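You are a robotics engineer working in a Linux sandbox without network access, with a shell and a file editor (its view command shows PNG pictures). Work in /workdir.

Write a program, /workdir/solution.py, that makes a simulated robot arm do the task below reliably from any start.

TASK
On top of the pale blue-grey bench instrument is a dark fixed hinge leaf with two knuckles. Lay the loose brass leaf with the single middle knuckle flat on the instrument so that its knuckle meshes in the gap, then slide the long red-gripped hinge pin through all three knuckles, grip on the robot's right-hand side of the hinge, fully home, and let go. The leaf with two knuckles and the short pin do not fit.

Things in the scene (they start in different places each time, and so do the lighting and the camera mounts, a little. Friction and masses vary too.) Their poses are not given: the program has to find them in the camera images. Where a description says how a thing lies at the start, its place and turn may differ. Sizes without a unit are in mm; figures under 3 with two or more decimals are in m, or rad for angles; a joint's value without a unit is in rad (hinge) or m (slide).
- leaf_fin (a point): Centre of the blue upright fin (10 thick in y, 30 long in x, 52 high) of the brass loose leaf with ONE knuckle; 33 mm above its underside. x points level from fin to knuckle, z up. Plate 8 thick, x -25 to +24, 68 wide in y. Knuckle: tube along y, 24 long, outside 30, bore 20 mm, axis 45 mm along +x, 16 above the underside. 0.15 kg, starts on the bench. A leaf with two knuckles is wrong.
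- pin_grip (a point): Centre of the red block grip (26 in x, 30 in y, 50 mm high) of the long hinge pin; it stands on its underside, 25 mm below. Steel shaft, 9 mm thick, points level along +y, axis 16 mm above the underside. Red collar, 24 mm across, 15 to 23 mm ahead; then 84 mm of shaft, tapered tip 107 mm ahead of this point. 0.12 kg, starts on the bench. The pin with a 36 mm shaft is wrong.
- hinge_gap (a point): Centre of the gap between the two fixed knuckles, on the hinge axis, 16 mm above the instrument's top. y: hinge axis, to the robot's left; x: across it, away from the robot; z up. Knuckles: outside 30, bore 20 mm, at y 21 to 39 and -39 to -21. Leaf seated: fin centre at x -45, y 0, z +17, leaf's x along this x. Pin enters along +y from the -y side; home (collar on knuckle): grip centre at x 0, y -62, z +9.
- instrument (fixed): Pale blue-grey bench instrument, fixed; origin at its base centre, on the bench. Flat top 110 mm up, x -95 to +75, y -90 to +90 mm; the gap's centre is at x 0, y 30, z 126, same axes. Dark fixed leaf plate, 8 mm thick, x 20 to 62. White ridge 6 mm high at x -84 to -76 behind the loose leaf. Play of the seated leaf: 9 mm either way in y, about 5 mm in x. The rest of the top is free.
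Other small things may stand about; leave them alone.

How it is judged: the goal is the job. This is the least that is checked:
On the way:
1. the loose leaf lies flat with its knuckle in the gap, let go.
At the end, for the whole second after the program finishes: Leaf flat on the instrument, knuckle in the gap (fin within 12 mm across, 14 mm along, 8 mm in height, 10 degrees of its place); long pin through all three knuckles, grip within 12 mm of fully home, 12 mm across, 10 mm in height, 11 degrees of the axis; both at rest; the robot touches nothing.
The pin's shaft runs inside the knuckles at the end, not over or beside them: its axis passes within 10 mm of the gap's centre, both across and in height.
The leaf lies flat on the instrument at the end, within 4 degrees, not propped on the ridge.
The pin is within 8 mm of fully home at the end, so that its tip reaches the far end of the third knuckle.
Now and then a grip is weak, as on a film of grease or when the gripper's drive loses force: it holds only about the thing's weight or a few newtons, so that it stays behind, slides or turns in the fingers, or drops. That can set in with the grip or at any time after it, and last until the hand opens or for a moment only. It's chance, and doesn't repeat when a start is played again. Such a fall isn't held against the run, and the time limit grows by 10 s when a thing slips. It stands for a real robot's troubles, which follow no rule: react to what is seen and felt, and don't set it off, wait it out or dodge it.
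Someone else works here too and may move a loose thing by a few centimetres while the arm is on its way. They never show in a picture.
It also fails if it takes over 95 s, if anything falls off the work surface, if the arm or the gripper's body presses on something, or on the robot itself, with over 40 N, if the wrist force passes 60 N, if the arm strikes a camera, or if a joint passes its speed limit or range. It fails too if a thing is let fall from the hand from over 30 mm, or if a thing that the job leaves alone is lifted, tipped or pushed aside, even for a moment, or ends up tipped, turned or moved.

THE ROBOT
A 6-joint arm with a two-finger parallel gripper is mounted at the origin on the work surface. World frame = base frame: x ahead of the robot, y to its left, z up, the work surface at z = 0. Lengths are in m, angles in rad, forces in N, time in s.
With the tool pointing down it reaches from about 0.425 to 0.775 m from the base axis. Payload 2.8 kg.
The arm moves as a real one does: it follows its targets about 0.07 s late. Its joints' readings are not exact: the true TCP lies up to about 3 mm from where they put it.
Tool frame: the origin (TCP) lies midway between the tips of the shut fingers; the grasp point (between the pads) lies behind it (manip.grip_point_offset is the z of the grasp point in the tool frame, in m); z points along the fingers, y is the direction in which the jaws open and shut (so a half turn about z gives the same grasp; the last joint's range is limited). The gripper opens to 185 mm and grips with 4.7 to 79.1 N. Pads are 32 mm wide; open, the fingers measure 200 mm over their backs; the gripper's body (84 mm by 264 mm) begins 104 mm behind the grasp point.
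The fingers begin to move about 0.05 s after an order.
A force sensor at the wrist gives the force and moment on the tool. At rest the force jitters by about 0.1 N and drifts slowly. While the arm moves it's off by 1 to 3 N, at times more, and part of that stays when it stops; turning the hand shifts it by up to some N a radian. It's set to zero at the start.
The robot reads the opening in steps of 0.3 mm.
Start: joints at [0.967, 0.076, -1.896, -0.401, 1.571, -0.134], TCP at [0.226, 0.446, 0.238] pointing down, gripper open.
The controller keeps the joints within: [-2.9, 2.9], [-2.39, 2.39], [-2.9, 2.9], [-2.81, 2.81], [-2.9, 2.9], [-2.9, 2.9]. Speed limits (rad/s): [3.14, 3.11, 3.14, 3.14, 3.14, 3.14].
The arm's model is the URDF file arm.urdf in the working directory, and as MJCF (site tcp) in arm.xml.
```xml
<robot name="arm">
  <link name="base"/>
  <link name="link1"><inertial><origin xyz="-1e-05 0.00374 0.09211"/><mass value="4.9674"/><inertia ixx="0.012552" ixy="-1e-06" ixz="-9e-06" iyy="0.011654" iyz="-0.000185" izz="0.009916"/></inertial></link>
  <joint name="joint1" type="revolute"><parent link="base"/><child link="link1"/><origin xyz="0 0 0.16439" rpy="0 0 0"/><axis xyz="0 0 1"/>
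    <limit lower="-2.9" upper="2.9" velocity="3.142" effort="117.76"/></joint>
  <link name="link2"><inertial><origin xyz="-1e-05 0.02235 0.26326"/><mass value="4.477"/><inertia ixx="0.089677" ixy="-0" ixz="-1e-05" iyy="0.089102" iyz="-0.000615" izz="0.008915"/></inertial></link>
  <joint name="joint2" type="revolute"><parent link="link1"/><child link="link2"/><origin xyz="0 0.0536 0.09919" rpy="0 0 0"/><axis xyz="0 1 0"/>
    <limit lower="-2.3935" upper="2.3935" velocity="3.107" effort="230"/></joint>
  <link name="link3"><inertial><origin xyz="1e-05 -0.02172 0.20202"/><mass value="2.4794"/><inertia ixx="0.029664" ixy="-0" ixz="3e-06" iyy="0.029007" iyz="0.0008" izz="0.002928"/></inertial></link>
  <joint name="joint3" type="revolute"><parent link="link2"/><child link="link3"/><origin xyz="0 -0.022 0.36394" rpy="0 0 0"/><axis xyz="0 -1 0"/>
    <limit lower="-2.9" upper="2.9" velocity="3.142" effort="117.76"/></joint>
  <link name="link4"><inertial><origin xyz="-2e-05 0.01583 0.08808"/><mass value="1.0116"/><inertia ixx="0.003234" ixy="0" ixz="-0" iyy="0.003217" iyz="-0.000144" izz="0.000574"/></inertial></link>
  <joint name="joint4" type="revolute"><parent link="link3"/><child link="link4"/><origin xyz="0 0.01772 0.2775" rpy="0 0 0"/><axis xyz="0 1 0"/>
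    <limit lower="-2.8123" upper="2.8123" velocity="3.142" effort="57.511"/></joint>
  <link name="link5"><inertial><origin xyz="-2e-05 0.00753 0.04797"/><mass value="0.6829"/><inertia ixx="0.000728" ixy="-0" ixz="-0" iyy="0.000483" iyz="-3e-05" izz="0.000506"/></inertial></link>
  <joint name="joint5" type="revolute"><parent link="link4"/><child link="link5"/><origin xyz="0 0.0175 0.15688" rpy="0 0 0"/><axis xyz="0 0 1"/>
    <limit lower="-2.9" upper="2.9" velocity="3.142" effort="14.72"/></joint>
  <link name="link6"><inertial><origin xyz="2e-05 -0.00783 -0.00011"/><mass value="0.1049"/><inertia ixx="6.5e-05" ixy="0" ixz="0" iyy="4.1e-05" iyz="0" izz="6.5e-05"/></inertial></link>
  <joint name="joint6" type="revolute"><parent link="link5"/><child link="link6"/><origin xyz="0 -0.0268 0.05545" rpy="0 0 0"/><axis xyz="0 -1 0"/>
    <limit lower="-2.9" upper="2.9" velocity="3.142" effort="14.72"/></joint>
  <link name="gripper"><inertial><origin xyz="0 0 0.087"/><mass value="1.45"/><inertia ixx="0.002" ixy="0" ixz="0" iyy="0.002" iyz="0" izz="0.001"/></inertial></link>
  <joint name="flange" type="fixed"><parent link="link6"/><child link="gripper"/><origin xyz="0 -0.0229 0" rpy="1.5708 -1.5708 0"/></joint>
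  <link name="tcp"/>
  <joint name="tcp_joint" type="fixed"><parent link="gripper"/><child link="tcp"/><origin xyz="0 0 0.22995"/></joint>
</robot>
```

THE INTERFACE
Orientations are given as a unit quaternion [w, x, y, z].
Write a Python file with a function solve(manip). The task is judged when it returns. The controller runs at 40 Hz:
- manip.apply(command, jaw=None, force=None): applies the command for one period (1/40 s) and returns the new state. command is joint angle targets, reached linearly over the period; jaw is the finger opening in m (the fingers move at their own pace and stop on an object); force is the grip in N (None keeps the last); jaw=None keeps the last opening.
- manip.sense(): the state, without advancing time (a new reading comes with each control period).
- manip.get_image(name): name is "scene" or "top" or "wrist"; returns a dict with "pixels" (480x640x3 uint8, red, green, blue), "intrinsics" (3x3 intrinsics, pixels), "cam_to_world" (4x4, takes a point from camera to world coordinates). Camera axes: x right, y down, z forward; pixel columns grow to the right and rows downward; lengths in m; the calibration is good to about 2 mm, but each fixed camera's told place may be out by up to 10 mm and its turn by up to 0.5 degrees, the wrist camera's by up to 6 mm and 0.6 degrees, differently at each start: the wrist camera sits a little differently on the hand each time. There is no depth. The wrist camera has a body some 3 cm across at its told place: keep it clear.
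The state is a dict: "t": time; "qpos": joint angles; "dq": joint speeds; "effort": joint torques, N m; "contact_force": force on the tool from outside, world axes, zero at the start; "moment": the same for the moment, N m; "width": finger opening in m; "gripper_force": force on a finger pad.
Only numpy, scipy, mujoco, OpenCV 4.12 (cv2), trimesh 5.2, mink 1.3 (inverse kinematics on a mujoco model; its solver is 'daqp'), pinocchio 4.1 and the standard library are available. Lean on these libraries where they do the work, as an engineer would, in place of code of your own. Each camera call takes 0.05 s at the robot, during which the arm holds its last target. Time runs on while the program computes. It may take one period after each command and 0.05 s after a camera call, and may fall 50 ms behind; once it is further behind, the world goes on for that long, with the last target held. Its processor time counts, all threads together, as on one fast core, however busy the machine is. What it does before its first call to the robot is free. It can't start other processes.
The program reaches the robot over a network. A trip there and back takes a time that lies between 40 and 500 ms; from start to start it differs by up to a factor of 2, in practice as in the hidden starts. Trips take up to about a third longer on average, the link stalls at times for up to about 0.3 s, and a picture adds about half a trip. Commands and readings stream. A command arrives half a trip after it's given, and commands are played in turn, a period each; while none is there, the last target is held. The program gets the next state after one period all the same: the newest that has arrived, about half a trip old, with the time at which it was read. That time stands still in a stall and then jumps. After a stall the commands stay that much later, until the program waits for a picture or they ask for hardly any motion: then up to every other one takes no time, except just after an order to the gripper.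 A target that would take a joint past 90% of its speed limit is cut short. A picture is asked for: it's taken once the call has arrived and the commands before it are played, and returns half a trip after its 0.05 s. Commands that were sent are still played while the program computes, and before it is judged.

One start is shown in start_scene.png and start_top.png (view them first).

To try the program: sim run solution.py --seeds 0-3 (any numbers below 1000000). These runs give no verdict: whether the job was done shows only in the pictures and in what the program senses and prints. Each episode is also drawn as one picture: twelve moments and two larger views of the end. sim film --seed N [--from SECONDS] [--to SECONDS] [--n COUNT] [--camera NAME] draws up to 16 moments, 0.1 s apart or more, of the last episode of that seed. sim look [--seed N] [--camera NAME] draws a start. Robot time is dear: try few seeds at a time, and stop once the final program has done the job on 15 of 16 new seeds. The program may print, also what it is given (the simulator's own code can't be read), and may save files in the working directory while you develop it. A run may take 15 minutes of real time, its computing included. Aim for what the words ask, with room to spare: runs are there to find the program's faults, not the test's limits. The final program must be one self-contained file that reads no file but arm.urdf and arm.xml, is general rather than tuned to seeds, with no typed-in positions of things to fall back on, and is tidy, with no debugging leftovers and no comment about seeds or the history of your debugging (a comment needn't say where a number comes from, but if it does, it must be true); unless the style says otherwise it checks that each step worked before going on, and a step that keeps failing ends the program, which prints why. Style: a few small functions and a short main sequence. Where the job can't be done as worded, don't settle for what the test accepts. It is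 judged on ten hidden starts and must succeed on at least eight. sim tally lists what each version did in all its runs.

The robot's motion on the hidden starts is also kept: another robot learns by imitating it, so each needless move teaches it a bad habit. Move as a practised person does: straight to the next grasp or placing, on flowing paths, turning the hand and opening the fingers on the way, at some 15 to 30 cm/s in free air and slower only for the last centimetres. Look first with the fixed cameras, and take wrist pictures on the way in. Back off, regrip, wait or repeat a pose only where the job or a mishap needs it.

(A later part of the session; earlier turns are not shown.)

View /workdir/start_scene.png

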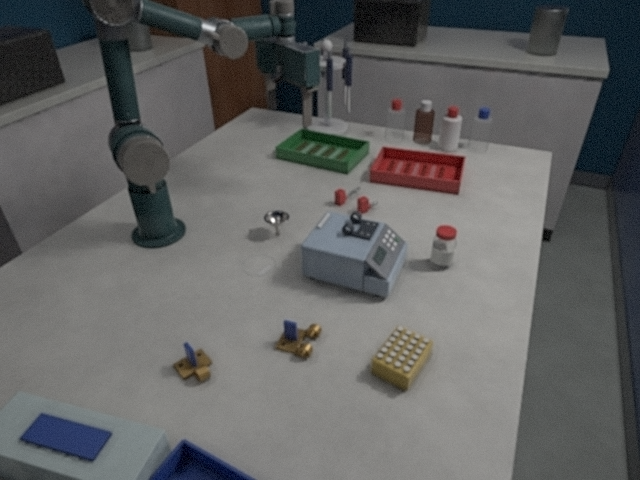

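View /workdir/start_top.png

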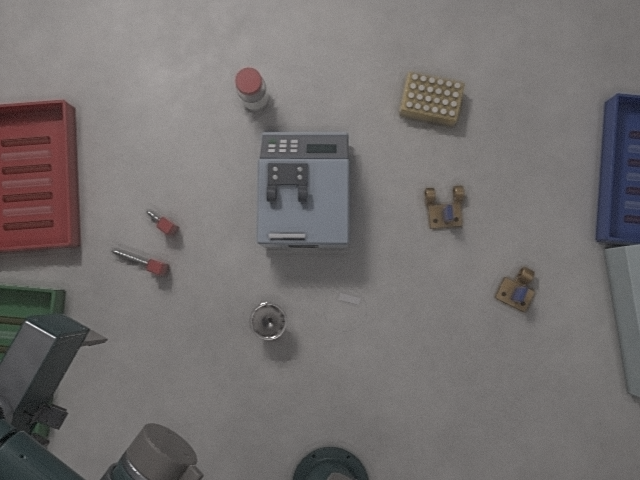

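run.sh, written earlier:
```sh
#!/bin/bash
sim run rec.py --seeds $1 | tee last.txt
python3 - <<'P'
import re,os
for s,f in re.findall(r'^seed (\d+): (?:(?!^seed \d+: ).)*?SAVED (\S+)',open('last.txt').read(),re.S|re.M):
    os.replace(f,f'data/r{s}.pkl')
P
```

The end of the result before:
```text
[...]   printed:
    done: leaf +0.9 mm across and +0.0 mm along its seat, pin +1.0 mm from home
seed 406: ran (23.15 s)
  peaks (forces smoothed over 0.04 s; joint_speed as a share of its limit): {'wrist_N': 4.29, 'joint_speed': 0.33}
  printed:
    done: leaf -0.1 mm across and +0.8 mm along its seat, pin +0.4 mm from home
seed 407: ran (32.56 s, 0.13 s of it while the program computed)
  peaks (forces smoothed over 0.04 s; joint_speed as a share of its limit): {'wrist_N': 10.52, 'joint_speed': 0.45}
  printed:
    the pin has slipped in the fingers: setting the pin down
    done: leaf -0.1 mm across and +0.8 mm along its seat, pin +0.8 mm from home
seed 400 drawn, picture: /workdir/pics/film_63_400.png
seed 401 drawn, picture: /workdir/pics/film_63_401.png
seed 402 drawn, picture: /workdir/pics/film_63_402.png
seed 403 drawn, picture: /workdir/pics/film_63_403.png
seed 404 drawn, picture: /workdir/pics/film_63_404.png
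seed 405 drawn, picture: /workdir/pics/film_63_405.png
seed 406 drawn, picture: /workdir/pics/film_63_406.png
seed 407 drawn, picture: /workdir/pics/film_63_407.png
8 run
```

```bash
cd /workdir && cat solution.py && cat run.sh rec.py t16.py dv.py && ls pics | tail -30
```

```text
"""Seat a loose hinge leaf on the bench instrument and slide the hinge pin through it.

The overhead camera finds the things. The wrist camera, calibrated on the fingers, measures them on the way
in and checks each step. Poses come from fitting the outlines of simple solid models to the pictures.
"""
from collections import deque, namedtuple
from functools import cache
from itertools import product

import cv2
import mink
import mujoco
import numpy as np
from scipy.spatial.transform import Rotation

cv2.setNumThreads(1)
MM = 0.001


class Failure(Exception):
    """The job cannot go on."""


class Mishap(Exception):
    """An attempt went wrong: the part has to be found and taken again."""

    def __init__(self, part, what):
        super().__init__(f"the {part.name} {what}")
        self.name = part.name


# ---------------------------------------------------------------- geometry

def pose(x=0.0, y=0.0, z=0.0, yaw=0.0, pitch=0.0, roll=0.0):
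    T = np.eye(4)
    T[:3, :3] = Rotation.from_euler("ZYX", [yaw, pitch, roll]).as_matrix()
    T[:3, 3] = x, y, z
    return T


def coords(T):
    """The inverse of pose(): x, y, z, yaw, pitch, roll."""
    return np.r_[T[:3, 3], Rotation.from_matrix(T[:3, :3]).as_euler("ZYX")]


def between(A, B):
    """Pose B in frame A."""
    return np.linalg.solve(A, B)


def transform(T, points):
    return points @ T[:3, :3].T + T[:3, 3]


def at_height(T, z):
    return pose(z=z - T[2, 3]) @ T


def apart(A, B):
    """The level distance between two poses."""
    return np.linalg.norm((A - B)[:2, 3])


def box(xs, ys, zs, bevel=0):
    corners = np.array(list(product(xs, ys, zs)), float)
    if bevel:
        inward = bevel * np.sign(corners.mean(axis=0) - corners)
        corners = np.vstack([corners + inward * axes for axes in 1 - np.eye(3)])
    return corners * MM


def inside(corners, points, margin=0):
    """Whether any of the points is within margin of the box that the corners span."""
    return np.all((points > corners.min(axis=0) - margin) & (points < corners.max(axis=0) + margin), axis=-1).any()


def rod(axis, centre, radius, ends):
    """A cylinder along axis 0, 1 or 2; centre holds the other two coordinates."""
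    angles = np.linspace(0, 2 * np.pi, 20, endpoint=False)
    ring = centre + radius * np.c_[np.cos(angles), np.sin(angles)]
    return np.vstack([np.insert(ring, axis, end, axis=1) for end in ends]) * MM


# A model is a list of (cue, convex solids), given in mm; seen from above, later entries hide earlier ones.
# They are the shapes that show in the cue's colour, which can be a little smaller than the things themselves.
# Each has its origin on the surface it stands on: under the fin, the grip or the gap.
# The leaf's x points to its knuckle and the pin's x along its shaft.
LEAF_MODEL = [
    ("brass", [box((-25, 24), (-34, 34), (0, 8), 0.5), box((24, 40), (-12, 12), (0, 8)),
               rod(1, (45, 16), 15, (-11.7, 11.7))]),
    ("blue", [box((-15, 15), (-5, 5), (8, 59), 1)])]
PIN_MODEL = [
    ("steel", [rod(0, (0, 16), 4.5, (23, 55)), rod(0, (0, 16), 4.5, (55, 78)),
               np.vstack([rod(0, (0, 16), 4.5, (78, 98)), rod(0, (0, 16), 1.5, (107,))])]),
    ("red", [rod(0, (0, 16), 11, (15, 21)), box((-14.5, 14.5), (-12.5, 12.5), (14, 50), 1.5)])]
HINGE_MODEL = [
    ("white", [box((-84, -76), (-36, 36), (0, 6), 1)]),
    ("dark", [box((20, 62), (-39, 39), (0, 8))]
     + [box((5, 20), ys, (0, 8)) for ys in ((21, 39), (-39, -21))]
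     + [rod(1, (0, 16), 14.5, ys) for ys in ((21.5, 38.5), (-38.5, -21.5))]),
    ("white", [rod(2, xy, 5, (9,)) for xy in product((32.5, 50), (-24, 24))])]
TOP_HEIGHT = 110 * MM
TOP = box((-95, 75), (-120, 60), (0,))
HOUSING = box((-97, 130), (-122, 62), (-110, 0))  # with its front panel
HINGE_ROOM = [box((-15, 15), (-39, 39), (0, 31)), box((-65, -25), (-14, 14), (0, 59))]  # knuckles and seated fin

# patch: the cue by which a part is spotted; centre: the point at that patch's middle; height: of the fingertips
# when they hold it; thickness: between the pads; home: its place in the hinge frame;
# body: for a part that has fallen over, its usual frame in the frame of its lying model.
Part = namedtuple("Part", "name model patch centre height thickness opening home body", defaults=[None, None])
LEAF = Part("leaf", LEAF_MODEL, "brass", np.array([10, 0, 8]) * MM, 27 * MM, 10 * MM, 40 * MM, pose(x=-45 * MM))
PIN = Part("pin", PIN_MODEL, "red", np.array([2, 0, 25]) * MM, 27 * MM, 26 * MM, 46 * MM,
           pose(y=-62 * MM, yaw=np.pi / 2))


def vertices(model):
    return np.vstack([solid for _, solids in model for solid in solids])


def fallen(part, model, roll, handle, height, thickness):
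    """The part rolled onto its side, with its origin under the handle and its x towards its top (sizes in mm)."""
    turn = pose(yaw=np.copysign(np.pi / 2, roll), roll=roll)
    x, y, _ = transform(turn, np.array(handle) * MM)
    body = pose(-x, -y, -transform(turn, vertices(model))[:, 2].min()) @ turn
    model = [(cue, [transform(body, solid) for solid in solids]) for cue, solids in model]
    return Part(part.name, model, part.patch, transform(body, part.centre), height * MM, thickness * MM,
                (thickness + 20) * MM, body=body)


LYING_PIN = [PIN_MODEL[0], ("red", [rod(0, (0, 16), 11, (15, 21)), box((-14.5, 14.5), (-13, 13), (0, 50), 1.5)])]
STANCES = {"leaf": [LEAF] + [fallen(LEAF, LEAF_MODEL[::-1], s * 2.09, (0, s * 28, 4), 48, 49) for s in (-1, 1)],
           "pin": [PIN] + [fallen(PIN, LYING_PIN, s * np.pi / 2, (0, 0, 47), 7, 30) for s in (-1, 1)]}


def finger_model(width):
    """Both fingers in the hand frame: origin at the TCP, x towards the wrist camera, z up the fingers."""
    inner = width / MM / 2
    solids = []
    for side in (-1, 1):
        pad = box((-15.2, 15.2), side * (inner + np.array([0, 3])), (0.5, 55))
        tip = box((-15.2, 15.2), side * (inner + np.array([3, 7.3])), (0,))
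        root = box((-15.2, 15.2), side * (inner + np.array([3, 12.5])), (105,))
        solids += [pad, np.vstack([tip, root])]
    return [("dark", solids)]


# ---------------------------------------------------------------- vision

# How far a fit may stray from its guess in x, y, z, yaw, pitch and roll.
FLAT = np.array([10 * MM, 10 * MM, 0, 0.2, 0, 0])
LOOSE = np.array([10 * MM, 10 * MM, 3 * MM, 0.2, 0.1, 0.1])
IN_JAWS = np.array([10 * MM, 0.3 * MM, 5 * MM, 0, 0.2, 0])
TURNS = np.array([pose(yaw=yaw) for yaw in np.radians(np.arange(-180, 180, 3))])
SEEN, SURE = 0.35, 0.45  # the least score for a thing known to be in view, and for one that may not be
BODY_ROW = 320  # below this row the gripper's body may block the wrist camera's view


class View:
    """One picture: its camera, a map for each cue, and the pixels that are hidden."""

    def __init__(self, image, camera):
        self.K, self.camera, self.to_camera = image["intrinsics"], camera, np.linalg.inv(camera)
        pixels = cv2.GaussianBlur(image["pixels"].astype(np.float32), (5, 5), 0.8)
        some = pixels[:BODY_ROW:8, ::8].reshape(-1, 3) + 1
        tints = some.max(axis=1) / some.min(axis=1)
        bench = np.median(some[tints <= max(1.13, np.quantile(tints, 0.1))], axis=0)  # taken as neutral grey
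        self.grey = bench.mean()
        self.rgb = r, g, b = [channel * gain for channel, gain in zip(cv2.split(pixels), self.grey / bench)]
        self.light = (r + g + b) / 3 + 5
        level = np.log(cv2.max(r, b) + 10)
        self.cues = {"brass": (r - b) / self.grey, "blue": (b - r) / self.grey, "red": (r - g) / self.grey,
                     "dark": -level, "steel": -level, "white": level, "warm": (r - b) / self.light}
        self.hidden = np.zeros(r.shape, np.uint8)
        self.presence = cache(self.presence)

    def presence(self, cue):
        """From 0 to 1, how much each pixel looks like the cue. Steel has no colour: it shows by its edges."""
        if cue == "steel":
            slope = cv2.magnitude(*(cv2.Sobel(self.cues[cue], -1, *order) for order in ((1, 0), (0, 1))))
            half_shaft = int(4 * MM * self.K[0, 0] / self.camera[2, 3]) | 1
            return np.clip(cv2.dilate(cv2.blur(slope, (3, 3)), np.ones((half_shaft, half_shaft))) / 0.4, 0, 1)
        r, g, b = self.rgb
        if cue == "brass":
            return np.clip(8 * cv2.min(g - b, 2 * (r - g)) / self.light, 0, 1)
        if cue == "blue":
            return np.clip(0.4 + 4 * (b - r) / self.light, 0, 1)  # it reflects the brass, and may look grey
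        return np.clip(3 * (r - g - abs(g - b)) / self.light, 0, 1)

    def fall(self, cue, pixels, step):
        """By how much the cue falls across each pixel. Steel may be lighter or darker than its ground."""
        inner, outer = (sample(self.cues[cue], pixels + side * step, outside=np.nan) for side in (-1, 1))
        fall = np.nan_to_num(inner - outer)
        return abs(fall) if cue == "steel" else fall

    def project(self, points):
        p = transform(self.to_camera, points) @ self.K.T
        return p[..., :2] / np.maximum(p[..., 2:], 0.01)

    def ray_point(self, pixel, height):
        ray = self.camera[:3, :3] @ np.linalg.solve(self.K, np.r_[pixel, 1])
        return self.camera[:3, 3] + ray * (height - self.camera[2, 3]) / ray[2]

    def paint(self, mask, points):
        cv2.fillConvexPoly(mask, cv2.convexHull(np.rint(self.project(points)).astype(np.int32)), 1)

    def hide(self, model, T):
        for _, solids in model:
            for solid in solids:
                self.paint(self.hidden, transform(T, solid))


def sample(image, pixels, outside=0):
    pixels = pixels.astype(np.float32)
    return cv2.remap(image, pixels[..., 0], pixels[..., 1], cv2.INTER_LINEAR, borderValue=outside)


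def silhouette(view, solid, T):
    """Points on the solid every few pixels round its silhouette, and their outward normals in the picture."""
    pixels = view.project(transform(T, solid))
    hull = cv2.convexHull(pixels.astype(np.float32), returnPoints=False).ravel()
    hull = np.r_[hull, hull[0]]
    sides = np.diff(pixels[hull], axis=0)
    lengths = np.linalg.norm(sides, axis=1) + 1e-9
    run = np.r_[0, np.cumsum(lengths)]
    marks = np.linspace(0.01, 0.99, int(np.clip(run[-1] / 2.5, 4, 250))) * run[-1]
    points = np.column_stack([np.interp(marks, run, c) for c in solid[hull].T])
    normals = (sides[:, ::-1] * (1, -1) / lengths[:, None])[np.searchsorted(run, marks) - 1]
    return points, normals


def outline(view, model, T):
    """For each entry of the model that shows: its cue, and the points, pixels and normals of its outline."""
    covered = cv2.dilate(view.hidden, np.ones((5, 5), np.uint8))
    for cue, solids in reversed(model):
        points, normals = map(np.vstack, zip(*(silhouette(view, solid, T) for solid in solids)))
        pixels = view.project(transform(T, points))
        for solid in solids:
            view.paint(covered, transform(T, solid))
        seen = sample(covered, np.rint(pixels + 2 * normals)[None], outside=1)[0] == 0
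        if seen.sum() > 3:
            yield cue, points[seen], pixels[seen], normals[seen]


def find_edges(view, cue, pixels, normals, reach):
    """How far along each normal the cue falls most steeply, in pixels, and by how much."""
    at = np.arange(-reach, reach + 0.25, 0.5)
    fall = view.fall(cue, pixels[:, None] + at[:, None] * normals[:, None], normals[:, None])
    peak = np.argmax(fall * (1 - 0.5 * (at / reach) ** 2), axis=1)
    contrast = fall[np.arange(len(peak)), peak]
    weight = np.maximum(fall - 0.6 * contrast[:, None], 0) * (abs(at - at[peak, None]) <= 1.5) + 1e-9
    return weight @ at / weight.sum(axis=1), contrast


def best_shift(view, entries, search):
    """The shift in the picture, of up to search pixels, that lays an outline on the clearest edges."""
    shifts = np.array(list(product(np.arange(-search, search + 1, 2), repeat=2)))
    falls = [view.fall(cue, pixels[::2] + shifts[:, None], 1.5 * normals[::2]) for cue, _, pixels, normals in entries]
    return shifts[np.argmax(np.clip(np.hstack(falls), -0.3, 0.3).sum(axis=1))]


def fit(view, model, guess, spread, search=4, pivot=np.eye(4)):
    """Pull the model's outline onto the picture's edges. spread is how far each of coords() may stray from
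    the guess, about the pivot. Returns the pose and the share of the outline that found its edge."""
    free, unpivot = np.flatnonzero(spread), np.linalg.inv(pivot)
    nudges = [pivot @ pose(*(0.01 * np.eye(6)[i] * spread[i])) @ unpivot for i in free]
    T, moved = guess, np.zeros(6)
    for reach in (6, 5, 3, 3):
        entries = list(outline(view, model, T))
        if not entries:
            return guess, 0.0
        shift = best_shift(view, entries, search) if T is guess else np.zeros(2)
        error, contrast = np.hstack([find_edges(view, cue, pixels + shift, normals, reach)
                                     for cue, _, pixels, normals in entries])
        points, pixels, normals = (np.vstack([entry[i] for entry in entries]) for i in (1, 2, 3))
        offset, clear = error + normals @ shift, contrast > 0.04
        J = np.column_stack([100 * np.sum((view.project(transform(T @ nudge, points)) - pixels) * normals, axis=1)
                             for nudge in nudges])
        for tolerance in reach / np.array([1, 2, 3, 4]):
            weight = clear / (1 + (error / tolerance) ** 2) ** 2
            step = np.linalg.solve(J.T * weight @ J + np.eye(len(free)), J.T * weight @ offset - moved[free])
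            error = offset - J @ step
        moved[free] += step
        T = guess @ pivot @ pose(*(moved * spread)) @ unpivot
    found = np.split(clear & (abs(error) < 1.5), np.cumsum([len(entry[1]) for entry in entries])[:-1])
    return T, np.average([hits.mean() for hits in found], weights=[len(hits) ** 0.5 for hits in found])


def coverage(view, model, poses):
    """For each of many poses, from 0 to 1, how well all the model's solids lie on pixels that look like them."""
    shares, weakest = [], 1
    for cue, solids in model:
        for solid in solids:
            inner = np.vstack([solid.mean(axis=0) + k * (solid - solid.mean(axis=0)) for k in (0.4, 0.85)])
            pixels = view.project(inner @ poses[:, :3, :3].transpose(0, 2, 1) + poses[:, None, :3, 3])
            seen = sample(view.hidden, pixels, outside=1) == 0
            shares.append((np.sum(sample(view.presence(cue), pixels) * seen, axis=1) + 0.2) / (seen.sum(axis=1) + 1))
            if cue != "blue":  # both leaves have the fin, and a finger can hide it
                weakest = np.minimum(weakest, shares[-1])
    return np.sqrt(np.mean(shares, axis=0) * weakest)


def best_fit(view, model, guesses, spread, tries, pivot=np.eye(4)):
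    """Fit from the most promising few of many guesses, no two of them alike. Returns the best pose and its score."""
    promise, fits = coverage(view, model, guesses), []
    centres = np.array([solid.mean(axis=0) for _, solids in model for solid in solids])
    placed = centres @ guesses[:, :3, :3].transpose(0, 2, 1) + guesses[:, None, :3, 3]
< truncated lines 307-518 >
... frame
PIN_HOME, PIN_STANDS, PIN_ENTERS = 5 * MM, 45 * MM, 68 * MM  # short of home: done, grip over the top, tip in a knuckle
TRIES = 9


def survey(robot):
    """Find the hinge and both parts with the overhead camera."""
    view, at = robot.top_view(), {}
    for name in ("hinge", "leaf", "pin"):
        at[name], score = find_part(view, STANCES[name][0], at["hinge"]) if at else find_hinge(view)
        if score < SEEN:
            raise Failure(f"the overhead camera does not show the {name}")
    return at


def from_home(at, part):
    return coords(between(at["hinge"] @ part.home, at[part.name]))


def leaf_is_seated(at):
    return all(abs(from_home(at, LEAF)) < (4.5 * MM, 8 * MM, 10 * MM, 0.09, 0.1, 0.1))


def pin_is_in(at, short_by):
    """Whether the pin stands on the hinge axis, no more than short_by from home."""
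    return all(abs(from_home(at, PIN)) < (short_by, 6 * MM, 6 * MM, 0.14, 0.1, 0.1))


def sight_hinge(view, at, spread, search):
    T, share = fit(view, HINGE_MODEL, at["hinge"], spread, search)
    if share < SEEN:
        raise Failure("the wrist camera does not show the hinge")
    at["hinge"] = T


def sight_part(view, at, part, model, spread):
    """Update a part that should be about where it was put."""
    at[part.name], share = fit(view, model, at[part.name], spread, search=10)
    if share < 0.55:
        raise Mishap(part, "is not where it was put")


def has_room(at, part, hand, margin=MM):
    """Whether the open hand at this pose is clear of the instrument and the hinge."""
    hand = between(at["hinge"], hand)
    across = np.linspace(-1, 1, 21)
    fingers = box((-16, 0, 16), across * (part.opening / MM / 2 + 12), (0,))
    body = box(42 * across, 132 * across, (115,))
    return not (inside(HOUSING, transform(hand, fingers), margin)
                or any(inside(solid, transform(hand, body), 4 * MM) for solid in HINGE_ROOM))


def pick(robot, at, part):
    """Come over the part, look at it closely and take hold of it. Returns the grasp."""
    hover = at[part.name] @ pose(x=min(part.centre[0], 0) - 22 * MM, z=vertices(part.model)[:, 2].max() + 25 * MM)
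    if not has_room(at, part, hover, margin=15 * MM):
        hover = at_height(hover, max(hover[2, 3], TOP_HEIGHT + 20 * MM))
    robot.travel(hover, hover[2, 3] if apart(hover, robot.target) < 40 * MM else CRUISE, jaw=part.opening)
    T, score, stance = find_stance(robot.wrist_view()[0], part, at["hinge"], near=at[part.name])
    if score < SURE or stance is not part:
        raise Mishap(part, "does not lie as it seemed to")
    at[part.name] = T
    holds = (T @ pose(x=x * MM, z=part.height + z * MM) for x, z in product((0, 6, -6, 11, -11), (0, 5)))
    hold = next((hand for hand in holds if has_room(at, part, hand)), None)
    if hold is None:
        raise Failure(f"there is no room for the hand round the {part.name}")
    if not robot.move((at_height(hold, hover[2, 3] - 10 * MM), NEAR), (hold, robot.approach_speed)):
        robot.move((at_height(robot.target, hover[2, 3]), BRISK), limits=BACKING_OFF)
        raise Mishap(part, "was not reached: the fingers met something")
    robot.close(part)
    x, _, z = between(T, robot.hand())[:3, 3]
    return pose(x=x, z=z)


def set_down(robot, part, goal, gently):
    """Lower the hand to the goal and let go. A part that has slipped is held gently, so that it settles flat."""
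    def above(height):
        return pose(z=height * MM) @ goal
    if gently:
        height = (robot.target - goal)[2, 3] / MM
        robot.move((above(height), NEAR), (above(min(height, 30)), NEAR))
        robot.grip = LIGHT
        robot.move((goal, SLOW), limits=(9, 2))
    else:
        robot.move((above(40), NEAR), (above(8), NEAR), (above(0.7), SLOW))
    robot.open(part.opening)


def seat_leaf(robot, at):
    """Carry the leaf over its seat, see how it hangs and where the gap is, lay it down and look at the result."""
    grasp = pick(robot, at, LEAF)
    over = at["hinge"] @ LEAF.home @ pose(z=60 * MM) @ grasp
    robot.travel(over, over[2, 3])
    view, hand = robot.wrist_view()
    slips = np.array([pose(x=x * MM, z=-z * MM, pitch=pitch) @ np.linalg.inv(grasp)
                      for x, z, pitch in product((-8, 0, 8), (0, 8, 16, 24), np.arange(-0.3, 0.8, 0.1))])
    leaf, _ = best_fit(view, LEAF_MODEL, hand @ slips, IN_JAWS, 2, pivot=grasp)
    x, _, z, _, pitch, _ = coords(between(leaf, hand))
    slipped = abs(z - grasp[2, 3]) > 6 * MM or abs(pitch) > 0.1
    view.hide(LEAF_MODEL, leaf)
    sight_hinge(view, at, FLAT, search=40)
    at["leaf"] = at["hinge"] @ LEAF.home
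    set_down(robot, LEAF, at["leaf"] @ pose(x=x, z=grasp[2, 3]), gently=slipped)
    sight_part(robot.wrist_view()[0], at, LEAF, LEAF_MODEL, LOOSE)


def park_pin(robot, at, grasp, reason):
    """Stand the pin on the instrument, to be taken anew."""
    print(f"{reason}: setting the pin down")
    at["pin"] = at["hinge"] @ PARKING
    over = at["pin"] @ pose(z=45 * MM) @ grasp
    robot.travel(over, over[2, 3])
    set_down(robot, PIN, at["pin"] @ grasp, gently=True)


def on_axis(at, grasp, short_by, lift=2.5):
    """The hand's pose for the held pin to be short_by mm from home and lift mm off the instrument."""
    return at["hinge"] @ PIN.home @ pose(x=-short_by * MM, z=lift * MM) @ grasp


def line_up_pin(robot, at, grasp):
    """Bring the tip before the first knuckle and look again. Returns what stands in the way, if anything."""
    robot.travel(on_axis(at, grasp, 98), on_axis(at, grasp, 0, lift=72)[2, 3])
    view, hand = robot.wrist_view()
    pin = hand @ np.linalg.inv(grasp)
    if pin_has_slipped(view, pin):
        return "the pin has slipped in the fingers"
    view.hide(PIN_MODEL, pin)
    at["leaf"], _ = fit(view, LEAF_MODEL[:1], at["leaf"], FLAT, search=16)
    view.hide(LEAF_MODEL, at["leaf"])
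    sight_hinge(view, at, FLAT * (1, 1, 0, 0.02, 0, 0), search=8)
    return None if leaf_is_seated(at) else "the leaf has shifted"


def slide_pin(robot, at, grasp):
    """Push the pin along the axis. Returns None if it got far enough to stand; otherwise draws it out again."""
    if leaf_is_seated(at):
        short_by = -between(on_axis(at, grasp, 0), robot.target)[0, 3] / MM
        robot.move((on_axis(at, grasp, 0.9 * short_by), SLOW), (on_axis(at, grasp, 0.1 * short_by), SLIDE),
                   (on_axis(at, grasp, 0, lift=1), SLOW))
        at["pin"] = at_height(robot.target @ np.linalg.inv(grasp), TOP_HEIGHT)
        if pin_is_in(at, PIN_STANDS):
            return None
    robot.move((on_axis(at, grasp, 98), NEAR), limits=BACKING_OFF)
    return "the pin's way is blocked"


def insert_pin(robot, at):
    """Take the pin, line it up unless it is partly in, slide it home, let go and look at the result."""
    grasp = pick(robot, at, PIN)
    trouble = None if pin_is_in(at, PIN_ENTERS) else line_up_pin(robot, at, grasp)
    trouble = trouble or slide_pin(robot, at, grasp)
    if trouble:
        return park_pin(robot, at, grasp, trouble)
    robot.open(PIN.opening)
    view, _ = robot.wrist_view()
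    sight_hinge(view, at, FLAT, search=4)
    view.hide(HINGE_MODEL, at["hinge"])
    sight_part(view, at, PIN, PIN_MODEL[1:], FLAT)
    sight_part(view, at, LEAF, LEAF_MODEL, LOOSE)


def stand_up(robot, at, part):
    """Take a fallen part, tilt it most of the way up over the instrument's free top and let it settle there."""
    grasp = pick(robot, at, part)
    level, tilted = pose(yaw=1.3), pose(yaw=1.3, pitch=-1.22)  # from the robot's right, where the arm can reach
    spot = transform(at["hinge"] @ PARKING, np.array([0, 15 * MM, 0]))  # it settles towards the hand
    lowest = transform(tilted, vertices(part.model))[:, 2].min()
    tilted[:3, 3] = spot - np.r_[transform(tilted, part.centre)[:2], lowest]
    level[:3, 3] = (tilted @ grasp)[:3, 3] + (0, 0, 75 * MM)
    robot.travel(level, level[2, 3])
    robot.move((pose(z=50 * MM) @ tilted @ grasp, FAST), limits=IN_FREE_AIR)
    set_down(robot, part, tilted @ grasp, gently=False)
    robot.move((robot.target @ pose(z=40 * MM), BRISK), (at_height(level, CRUISE + 20 * MM), FAST), limits=IN_FREE_AIR)
    at[part.name] = pose(*spot, yaw=coords(tilted @ part.body)[3])


def recover(robot, at, name):
    """Empty the hand and find the part: from here, from higher up or from overhead. Stand it up if it has fallen."""
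    part, held, robot.load, robot.approach_speed = STANCES[name][0], robot.load, None, SLOW
    if held:
        set_down(robot, held, robot.taken_at, gently=True)
    else:
        robot.open(part.opening)
    higher = at_height(robot.target @ pose(x=-60 * MM), CRUISE + 50 * MM)
    for lookout in (None, higher, robot.start):
        if lookout is not None:
            robot.travel(lookout, CRUISE)
        view = robot.top_view() if lookout is robot.start else robot.wrist_view()[0]
        at[name], score, stance = find_stance(view, part, at["hinge"])
        if score > SURE:
            if stance is not part:
                stand_up(robot, at, stance)
            return
    raise Failure(f"the {name} is lost, or lies so that it cannot be taken")


def assemble(robot, at):
    """Do whichever step is due, until the pictures show the leaf seated and the pin home."""
    lost = None
    for _ in range(TRIES):
        try:
            if lost:
                recover(robot, at, lost)
                lost = None
            if leaf_is_seated(at) and pin_is_in(at, PIN_HOME):
                return
            if leaf_is_seated(at) or pin_is_in(at, PIN_ENTERS):
                insert_pin(robot, at)
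            else:
                seat_leaf(robot, at)
        except Mishap as mishap:
            print(f"{mishap}: trying again")
            lost = mishap.name
    raise Failure(f"the {'pin' if leaf_is_seated(at) else 'leaf'} is still not in place after {TRIES} tries")


def solve(manip):
    try:
        robot = Robot(manip)
        at = survey(robot)
        assemble(robot, at)
        robot.move((pose(z=55 * MM) @ robot.target, BRISK), limits=IN_FREE_AIR)
    except Failure as failure:
        print(f"stopped: {failure}")
        return
    across, along = from_home(at, LEAF)[:2] / MM
    print(f"done: leaf {across:+.1f} mm across and {along:+.1f} mm along its seat, "
          f"pin {from_home(at, PIN)[0] / MM:+.1f} mm from home")
#!/bin/bash
echo "${2:-[]}" > data/inject.json
sim run rec.py --seeds $1 | tee last.txt
python3 - <<'P'
import re,os
for s,f in re.findall(r'^seed (\d+): (?:(?!^seed \d+: ).)*?SAVED (\S+)',open('last.txt').read(),re.S|re.M):
    os.replace(f,f'data/r{s}.pkl')
P
"""Development wrapper: records everything, and can fake a slip by loosening the jaws (data/inject.json)."""
import sys, pickle, traceback, os, json
sys.path.insert(0,'/workdir')
import solution
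class Proxy:
    def __init__(s,m):
        s.m=m; s.log=[]; s.ims=[]; s.grip_point_offset=m.grip_point_offset
        s.inj=json.load(open('data/inject.json')); s.jaw=None; s.n=0; s.grips=0; s.on=False
    def apply(s,q,jaw=None,force=None):
        if jaw is not None: s.jaw=jaw
        st=s.m.sense()
        if s.jaw==0 and not s.on and st['gripper_force']>5: s.on=True; s.grips+=1; s.n=0; s.w=st['width']
        if s.jaw: s.on=False
        if s.on:
            s.n+=1
            for g,start,length,gap in s.inj:
                if g==s.grips and start<=s.n<start+length:
                    jaw,force=(s.w+gap/1e3,force) if gap>0 else (jaw,-gap)
                    if s.n==start: print('INJECT',g,start,length,gap,'t=%.1f'%st['t'])
                if g==s.grips and s.n==start+length: jaw=0
        st=s.m.apply(q,jaw=jaw,force=force); s.log.append((q,jaw,st)); return st
    def sense(s): return s.m.sense()
    def get_image(s,n):
        im=s.m.get_image(n); s.ims.append(dict(im,name=n,s=s.m.sense(),k=len(s.log))); return im
def solve(manip):
    p=Proxy(manip)
    try: solution.solve(p)
    except Exception: print(traceback.format_exc()[-600:])
    name='data/new_%d.pkl'%int(p.ims[1]['cam_to_world'][0,3]*1e7)
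    pickle.dump((p.ims,p.log),open(name,'wb')); print('SAVED',name,'t=%.1f'%manip.sense()['t'])
from dv import *
import dbg as S,sys
from dbg import *
for seed,kp,ke in [(i,6,8) for i in range(1,11)]+[(12,7,8),(15,5,6),(16,8,9),(17,8,9)]+eval(sys.argv[1]):
    V=views(S,seed);I,L=pickle.load(open(f'data/r{seed}.pkl','rb'));G,_=find_hinge(V[1][0]);T,_=find_part(V[kp][0],PIN,G)
    k=next(k for k in range(I[kp]['k'],len(L)) if L[k][2]['gripper_force']>17)
    x,_,z=between(T,fk(L[k][2]['qpos']))[:3,3];v,h,px=V[ke];print(seed,end=': ');print(pin_has_slipped(v,h@pose(-x,0,-z)))
import pickle,cv2,numpy as np,mujoco,time
np.set_printoptions(precision=2,suppress=True,linewidth=170)
_m=mujoco.MjModel.from_xml_path('arm.xml'); _d=mujoco.MjData(_m)
def fk(q):
    _d.qpos[:]=q; mujoco.mj_kinematics(_m,_d)
    T=np.eye(4);T[:3,:3]=_d.site_xmat[0].reshape(3,3)@np.diag([1,-1,-1]);T[:3,3]=_d.site_xpos[0]; return T
U=np.array([1e3,1e3,1e3,57.3,57.3,57.3])
def draw(S,px,view,items,size=200,z=3,c=None):
    im=cv2.resize(px[...,::-1],None,fx=z,fy=z,interpolation=cv2.INTER_CUBIC)
    for model,T in items:
        E=list(S.outline(view,model,T))
        if c is None and E: u=np.vstack([e[2] for e in E]);c=(u.min(0)+u.max(0))/2
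        for cue,_,u,n in E:
            for p,o,k in zip(u,*S.find_edges(view,cue,u,n,3)): cv2.circle(im,tuple(np.rint((p+.5)*z-.5).astype(int)),1,(0,255,0) if abs(o)<1.2 and k>.04 else (255,0,255),-1)
    if c is None:c=(320,240)
    return cv2.getRectSubPix(im,(int(size*z),int(size*z)),(float(c[0]*z),float(c[1]*z)))
def grid(ims,n,name='m.png'):
    ims=list(ims)+[np.zeros_like(ims[0])]*(-len(ims)%n)
    cv2.imwrite(name,np.vstack([np.hstack(ims[i:i+n]) for i in range(0,len(ims),n)]))
def views(S,seed):
    I,L=pickle.load(open(f'data/r{seed}.pkl','rb'))
    class M:
        def sense(s): return s.cur['s']
        def get_image(s,n): return s.cur
        def apply(s,*a,**k): return s.cur['s']
    m=M();m.cur=I[0];r=S.Robot(m);r.calibrate();out=[]
    for i in I[1:]:
        if i['name']!='wrist': continue
        m.cur=i;v,h=r.wrist_view();out.append((v,h,i['pixels']))
    return out
def views(S,seed):
    I,L=pickle.load(open(f'data/r{seed}.pkl','rb'))
    class M:
        def sense(s): return s.cur['s']
        def get_image(s,n): return s.cur
        def apply(s,*a,**k): return s.cur['s']
    m=M();m.cur=I[0];r=S.Robot(m);out=[]
    for i in I:
        m.cur=i
        if i['name']=='wrist': v,h=r.wrist_view()
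        else: v,h=r.top_view(),None
        out.append((v,h,i['pixels']))
    return out
film_53_302.png
film_53_303.png
film_53_304.png
film_53_305.png
film_53_306.png
film_53_307.png
film_55_302.png
film_55_306.png
film_63_400.png
film_63_401.png
film_63_402.png
film_63_403.png
film_63_404.png
film_63_405.png
film_63_406.png
film_63_407.png
look_1.png
look_2.png
look_3.png
look_4.png
look_5.png
look_6.png
look_7.png
look_8.png
part_0_14.png
part_1_13.png
part_2_13.png
part_3_17.png
part_4_306.png
part_5_302.png
```

```bash
cd /workdir && sed -n 303,520p solution.py
```

View /workdir/pics/film_55_302.png

```text
    """Fit from the most promising few of many guesses, no two of them alike. Returns the best pose and its score."""
    promise, fits = coverage(view, model, guesses), []
    centres = np.array([solid.mean(axis=0) for _, solids in model for solid in solids])
    placed = centres @ guesses[:, :3, :3].transpose(0, 2, 1) + guesses[:, None, :3, 3]
    for _ in range(tries):
        i = np.argmax(promise)
        T, share = fit(view, model, guesses[i], spread, pivot=pivot)
        fits.append((T, share * coverage(view, model, T[None])[0]))
        promise[np.linalg.norm(placed - placed[i], axis=2).max(axis=1) < 12 * MM] = -1
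    return best(fits)


def best(fits):
    return max(fits, key=lambda result: result[1], default=(None, 0.0))


def find_part(view, part, hinge, near=None):
    """The best match for a part resting on the bench or the instrument within reach, and its score."""
    _, _, stats, pixels = cv2.connectedComponentsWithStats((view.presence(part.patch) > 0.55).astype(np.uint8))
    fits = []
    for (pixel, area), level in product(zip(pixels[1:], stats[1:, cv2.CC_STAT_AREA]), (0, TOP_HEIGHT)):
        centre = view.ray_point(pixel, level + part.centre[2])
        spot = transform(np.linalg.inv(hinge), centre)[:2]
        supported = inside(TOP[:, :2], spot, 15 * MM) if level else not inside(TOP[:, :2], spot)
        size = area * (transform(view.to_camera, centre)[2] / view.K[0, 0] / MM) ** 2
        close = near is None or np.linalg.norm(centre[:2] - near[:2, 3]) < 0.1
        if supported and 400 < size < 6000 and close and np.hypot(*centre[:2]) < 0.82:
            fits.append(best_fit(view, part.model, pose(*centre) @ TURNS @ pose(*-part.centre), FLAT, 2))
    return best(fits)


def find_stance(view, part, hinge, near=None):
    """As find_part, but unless it clearly lies as expected also try its other stances. Adds the best stance."""
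    expected = find_part(view, part, hinge, near) + (part,)
    others = [stance for stance in STANCES[part.name] if stance is not part and expected[1] < 0.7]
    return best([expected] + [find_part(view, stance, hinge, near) + (stance,) for stance in others])


def find_hinge(view):
    """The hinge frame in the overhead picture and its score, starting from the pale blue patch of the instrument."""
    tint = cv2.blur(view.cues["blue"], (7, 7))
    patches, _ = cv2.findContours(((tint > 0.07) & (view.light > 0.7 * view.grey)).astype(np.uint8),
                                  cv2.RETR_EXTERNAL, cv2.CHAIN_APPROX_SIMPLE)
    fits = []
    for patch in patches:
        a, b, c, _ = (view.ray_point(p, TOP_HEIGHT) for p in cv2.boxPoints(cv2.minAreaRect(patch)))
        if all(0.14 < np.linalg.norm(side) < 0.27 for side in (a - b, b - c)):
            for yaw in np.arctan2(*(a - b)[1::-1]) + np.arange(4) * np.pi / 2:
                guess = pose(*(a + c) / 2, yaw) @ pose(*-TOP.mean(axis=0))
                fits.append(fit(view, HINGE_MODEL, guess, 2 * FLAT, search=16))
    return best(fits)


def pin_has_slipped(view, pin):
    """Whether the back of the held pin's grip, or its tip, shows away from where it should be."""
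    back, tip = (view.presence("red"), -14, 49.5, -7, 2), (view.cues["warm"], 106.5, 16, 11, 4.5)
    for cue, end, z, span, tolerance in (back, tip):
        xs = end + np.linspace(-1.5 * span, span, 80)
        marks = np.array([[(x, y, z) for y in (-1.5, 0, 1.5)] for x in xs]) * MM
        profile = sample(cue, view.project(transform(pin, marks))).max(axis=1)
        on, off = profile[:10].mean(), profile[-10:].mean()
        seen = xs[np.argmax(np.cumsum(profile - 0.3 * on - 0.7 * off))]
        if abs(seen - end) > tolerance or on - off < 0.03:
            return True
    return False


# ---------------------------------------------------------------- the robot

PERIOD = 0.025
FAST, BRISK, NEAR, SLIDE, SLOW = 0.28, 0.2, 0.11, 0.07, 0.04  # m/s
TURN_RATE = 1.3  # rad/s
TOP_JOINT_SPEED = 2.8  # rad/s
WRIST_RANGE = 2.82  # rad by which the hand can turn away from pointing outwards
INNER_REACH = 0.42  # m from the base axis
FIRM, LIGHT = 22, 8  # grip, N
AT_WORK, IN_FREE_AIR, BACKING_OFF = (6, 0.7), (12, 2.5), (30, 7)  # wrist force and moment that stop a move, N and N m
FRICTION_LAG = np.array([1.0, 2.0, 2.6, 1.8, 0, 1.2]) * 1e-3  # rad by which a moving joint trails its target
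FLIP = pose(roll=np.pi)  # between the tool frame and the hand frame


class Robot:
    """Smooth guarded moves, the gripper and the cameras. All poses are of the hand frame (see finger_model)."""

    def __init__(self, manip):
        self.manip = manip
        model = mujoco.MjModel.from_xml_path("arm.xml")
        self.planned, self.measured = mink.Configuration(model), mink.Configuration(model)
        self.task = mink.FrameTask("tcp", "site", position_cost=1, orientation_cost=1)
        self.state = manip.sense()
        self.planned.update(self.state["qpos"])
        self.start = self.target = self.hand()
        self.lead, self.grip, self.approach_speed = np.zeros(6), FIRM, NEAR
        self.load = self.taken_at = None
        self.told_mount, self.mount = self.calibrate()

    def hand(self):
        self.measured.update(self.state["qpos"])
        return self.measured.get_transform_frame_to_world("tcp", "site").as_matrix() @ FLIP

    def step(self, target, jaw=None):
        before = self.planned.q
        self.task.set_target(mink.SE3.from_matrix(target @ FLIP))
        for _ in range(2):
            self.planned.integrate_inplace(mink.solve_ik(self.planned, [self.task], 1, "daqp", 1e-6), 1)
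        if abs(self.planned.q - before).max() > TOP_JOINT_SPEED * PERIOD:
            raise Failure("the move is beyond the arm's reach")
        self.lead += 0.3 * (FRICTION_LAG * np.tanh((self.planned.q - before) / PERIOD / 0.01) - self.lead)
        self.target = target
        self.state = self.manip.apply(self.planned.q + self.lead, jaw=jaw, force=self.grip)

    def path(self, legs, blend):
        """Poses one period apart through (pose, speed) legs; corners and speed changes take blend seconds."""
        points = np.array([coords(T) for T in [self.target] + [T for T, _ in legs]])
        bearing = np.arctan2(points[:, 1], points[:, 0])
        turn = (points[:, 3] - bearing + np.pi) % (2 * np.pi) - np.pi
        points[:, 3] = bearing + np.clip(turn, -WRIST_RANGE, WRIST_RANGE)
        steps = np.diff(points, axis=0)
        times = np.r_[0, np.cumsum(np.maximum(np.linalg.norm(steps[:, :3], axis=1) / [speed for _, speed in legs],
                                              np.linalg.norm(steps[:, 3:], axis=1) / TURN_RATE))]
        clock = np.arange(-blend + 2 * PERIOD, times[-1] + blend, PERIOD)
        track = np.array([np.interp(clock, times, column) for column in points.T])
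        nearest = min(INNER_REACH, np.hypot(points[:, 0], points[:, 1]).min())
        track[:2] *= np.maximum(1, nearest / np.hypot(*track[:2]))  # swing round the base, not past it
        window = np.hanning(round(blend / PERIOD) + 2)[1:-1]
        return [pose(*p) for p in zip(*(np.convolve(row, window / window.sum(), "valid") for row in track))]

    def move(self, *legs, blend=0.35, jaw=None, limits=AT_WORK):
        """Follow the legs. Stops and returns False if the wrist feels more than the limits."""
        rest, felt = self.state, {}
        for target in self.path(legs, blend):
            self.step(target, jaw)
            self.check_load()
            felt[self.state["t"]] = any(np.linalg.norm(self.state[key] - rest[key]) > limit
                                        for key, limit in zip(("contact_force", "moment"), limits))
            if list(felt.values())[-3:] == [True] * 3:
                for target in self.path([(self.hand(), FAST)], 0.1):
                    self.step(target)
                return False
        return True

    def travel(self, goal, height, jaw=None):
        """Go to the goal in one arc whose top is at the given height or more; go higher if something is in the way."""
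        for extra in (0, 25 * MM, 50 * MM):
            here, top = self.target, height + extra
            up, over = at_height(here, max(top, here[2, 3])), at_height(goal, max(top, goal[2, 3]))
            if self.move((up, BRISK), (over, FAST), (goal, BRISK), blend=0.6, jaw=jaw, limits=IN_FREE_AIR):
                return
        raise Failure("the hand keeps running into something")

    def check_load(self):
        """Notice a part that has left the fingers, or a grip that fades while the part can still be put back."""
        part = self.load
        if part is None:
            return
        if abs(self.state["width"] - part.thickness) > 4 * MM:
            self.load = None
            raise Mishap(part, "is not in the fingers")
        if self.state["gripper_force"] < 0.7 * self.grip and apart(self.target, self.taken_at) < 15 * MM:
            raise Mishap(part, "is held only weakly")

    def close(self, part):
        """Close the fingers until they press, or stand still on something."""
        self.grip, widths = FIRM, deque(maxlen=16)
        for _ in range(60):
            self.step(self.target, 0)
            widths.append(self.state["width"])
            still = len(widths) == 16 and widths[0] - widths[-1] < 0.5 * MM and widths[-1] < part.thickness + 4 * MM
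            if still or self.state["gripper_force"] > 0.8 * FIRM:
                break
        self.load, self.taken_at = part, self.target
        self.check_load()

    def open(self, width):
        self.load = None
        for _ in range(60):
            self.step(self.target, width)
            if abs(self.state["width"] - width) < 4 * MM:
                return
        raise Failure("the fingers do not open")

    def calibrate(self):
        """The wrist camera's told place on the hand, and its true one as the fingers in its picture show it."""
        image = self.manip.get_image("wrist")
        told = between(self.hand(), image["cam_to_world"])
        view = View(image, told)
        view.hidden[BODY_ROW:] = 1
        spread = np.array([3 * MM, 3 * MM, 3 * MM, 0.005, 0.005, 0.005])
        T, share = fit(view, finger_model(self.state["width"]), np.eye(4), spread, search=18, pivot=told)
        if share < 0.5:
            raise Failure("the wrist camera does not show the fingers")
        return told, between(T, told)

    def wrist_view(self):
        """A wrist picture, and the pose of the hand when it was taken."""
        for _ in range(2):
            self.step(self.target)
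        image = self.manip.get_image("wrist")
        self.state = self.manip.sense()
        self.check_load()
        hand = image["cam_to_world"] @ np.linalg.inv(self.told_mount)
        view = View(image, hand @ self.mount)
        view.hidden[BODY_ROW:] = 1
        view.hide(finger_model(self.state["width"]), hand)
        return view, hand

    def top_view(self):
        image = self.manip.get_image("top")
        return View(image, image["cam_to_world"])


# ---------------------------------------------------------------- the job
# `at` holds the latest pose of "hinge", "leaf" and "pin"; `grasp` is the hand's pose in the held part's frame.

CRUISE = TOP_HEIGHT + 80 * MM  # fingertips clear of the seated leaf's fin
PARKING = pose(-45 * MM, -82 * MM)  # the free part of the instrument's top, in the hinge frame
PIN_HOME, PIN_STANDS, PIN_ENTERS = 5 * MM, 45 * MM, 68 * MM  # short of home: done, grip over the top, tip in a knuckle
TRIES = 9
```

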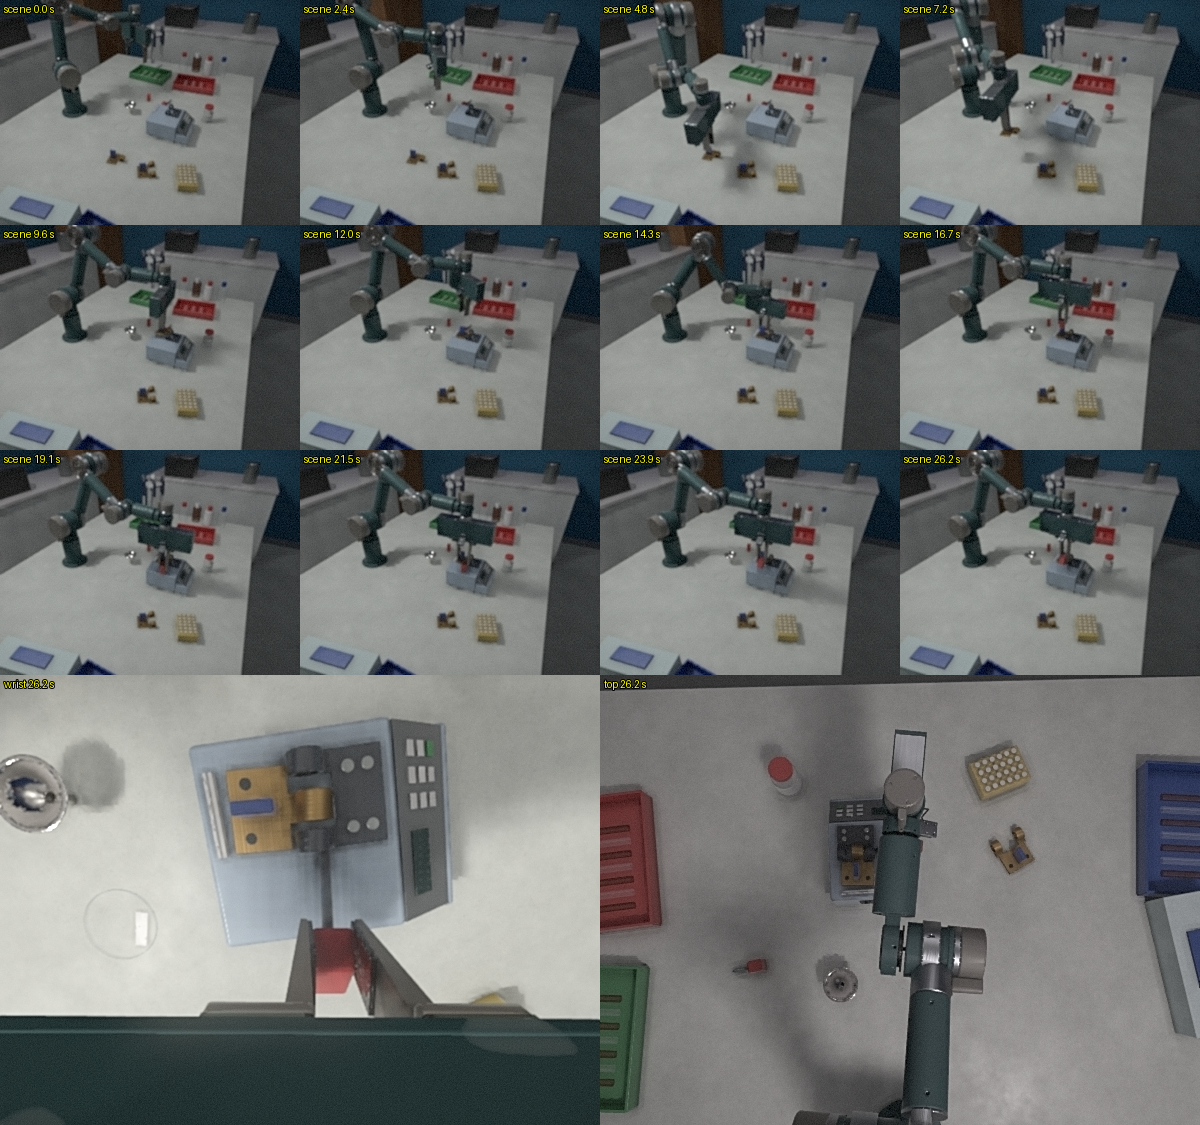

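```bash
cd /workdir && sim film --seed 302 --from 14.5 --to 21 --n 12 --camera wrist; sim film --seed 407 --from 13 --to 21 --n 12 --camera wrist; ls -t pics | head -3
```

```text
picture: /workdir/pics/part_6_302.png
picture: /workdir/pics/part_7_407.png
part_7_407.png
part_6_302.png
film_63_407.png
```

View /workdir/pics/part_6_302.png

View /workdir/pics/part_7_407.png

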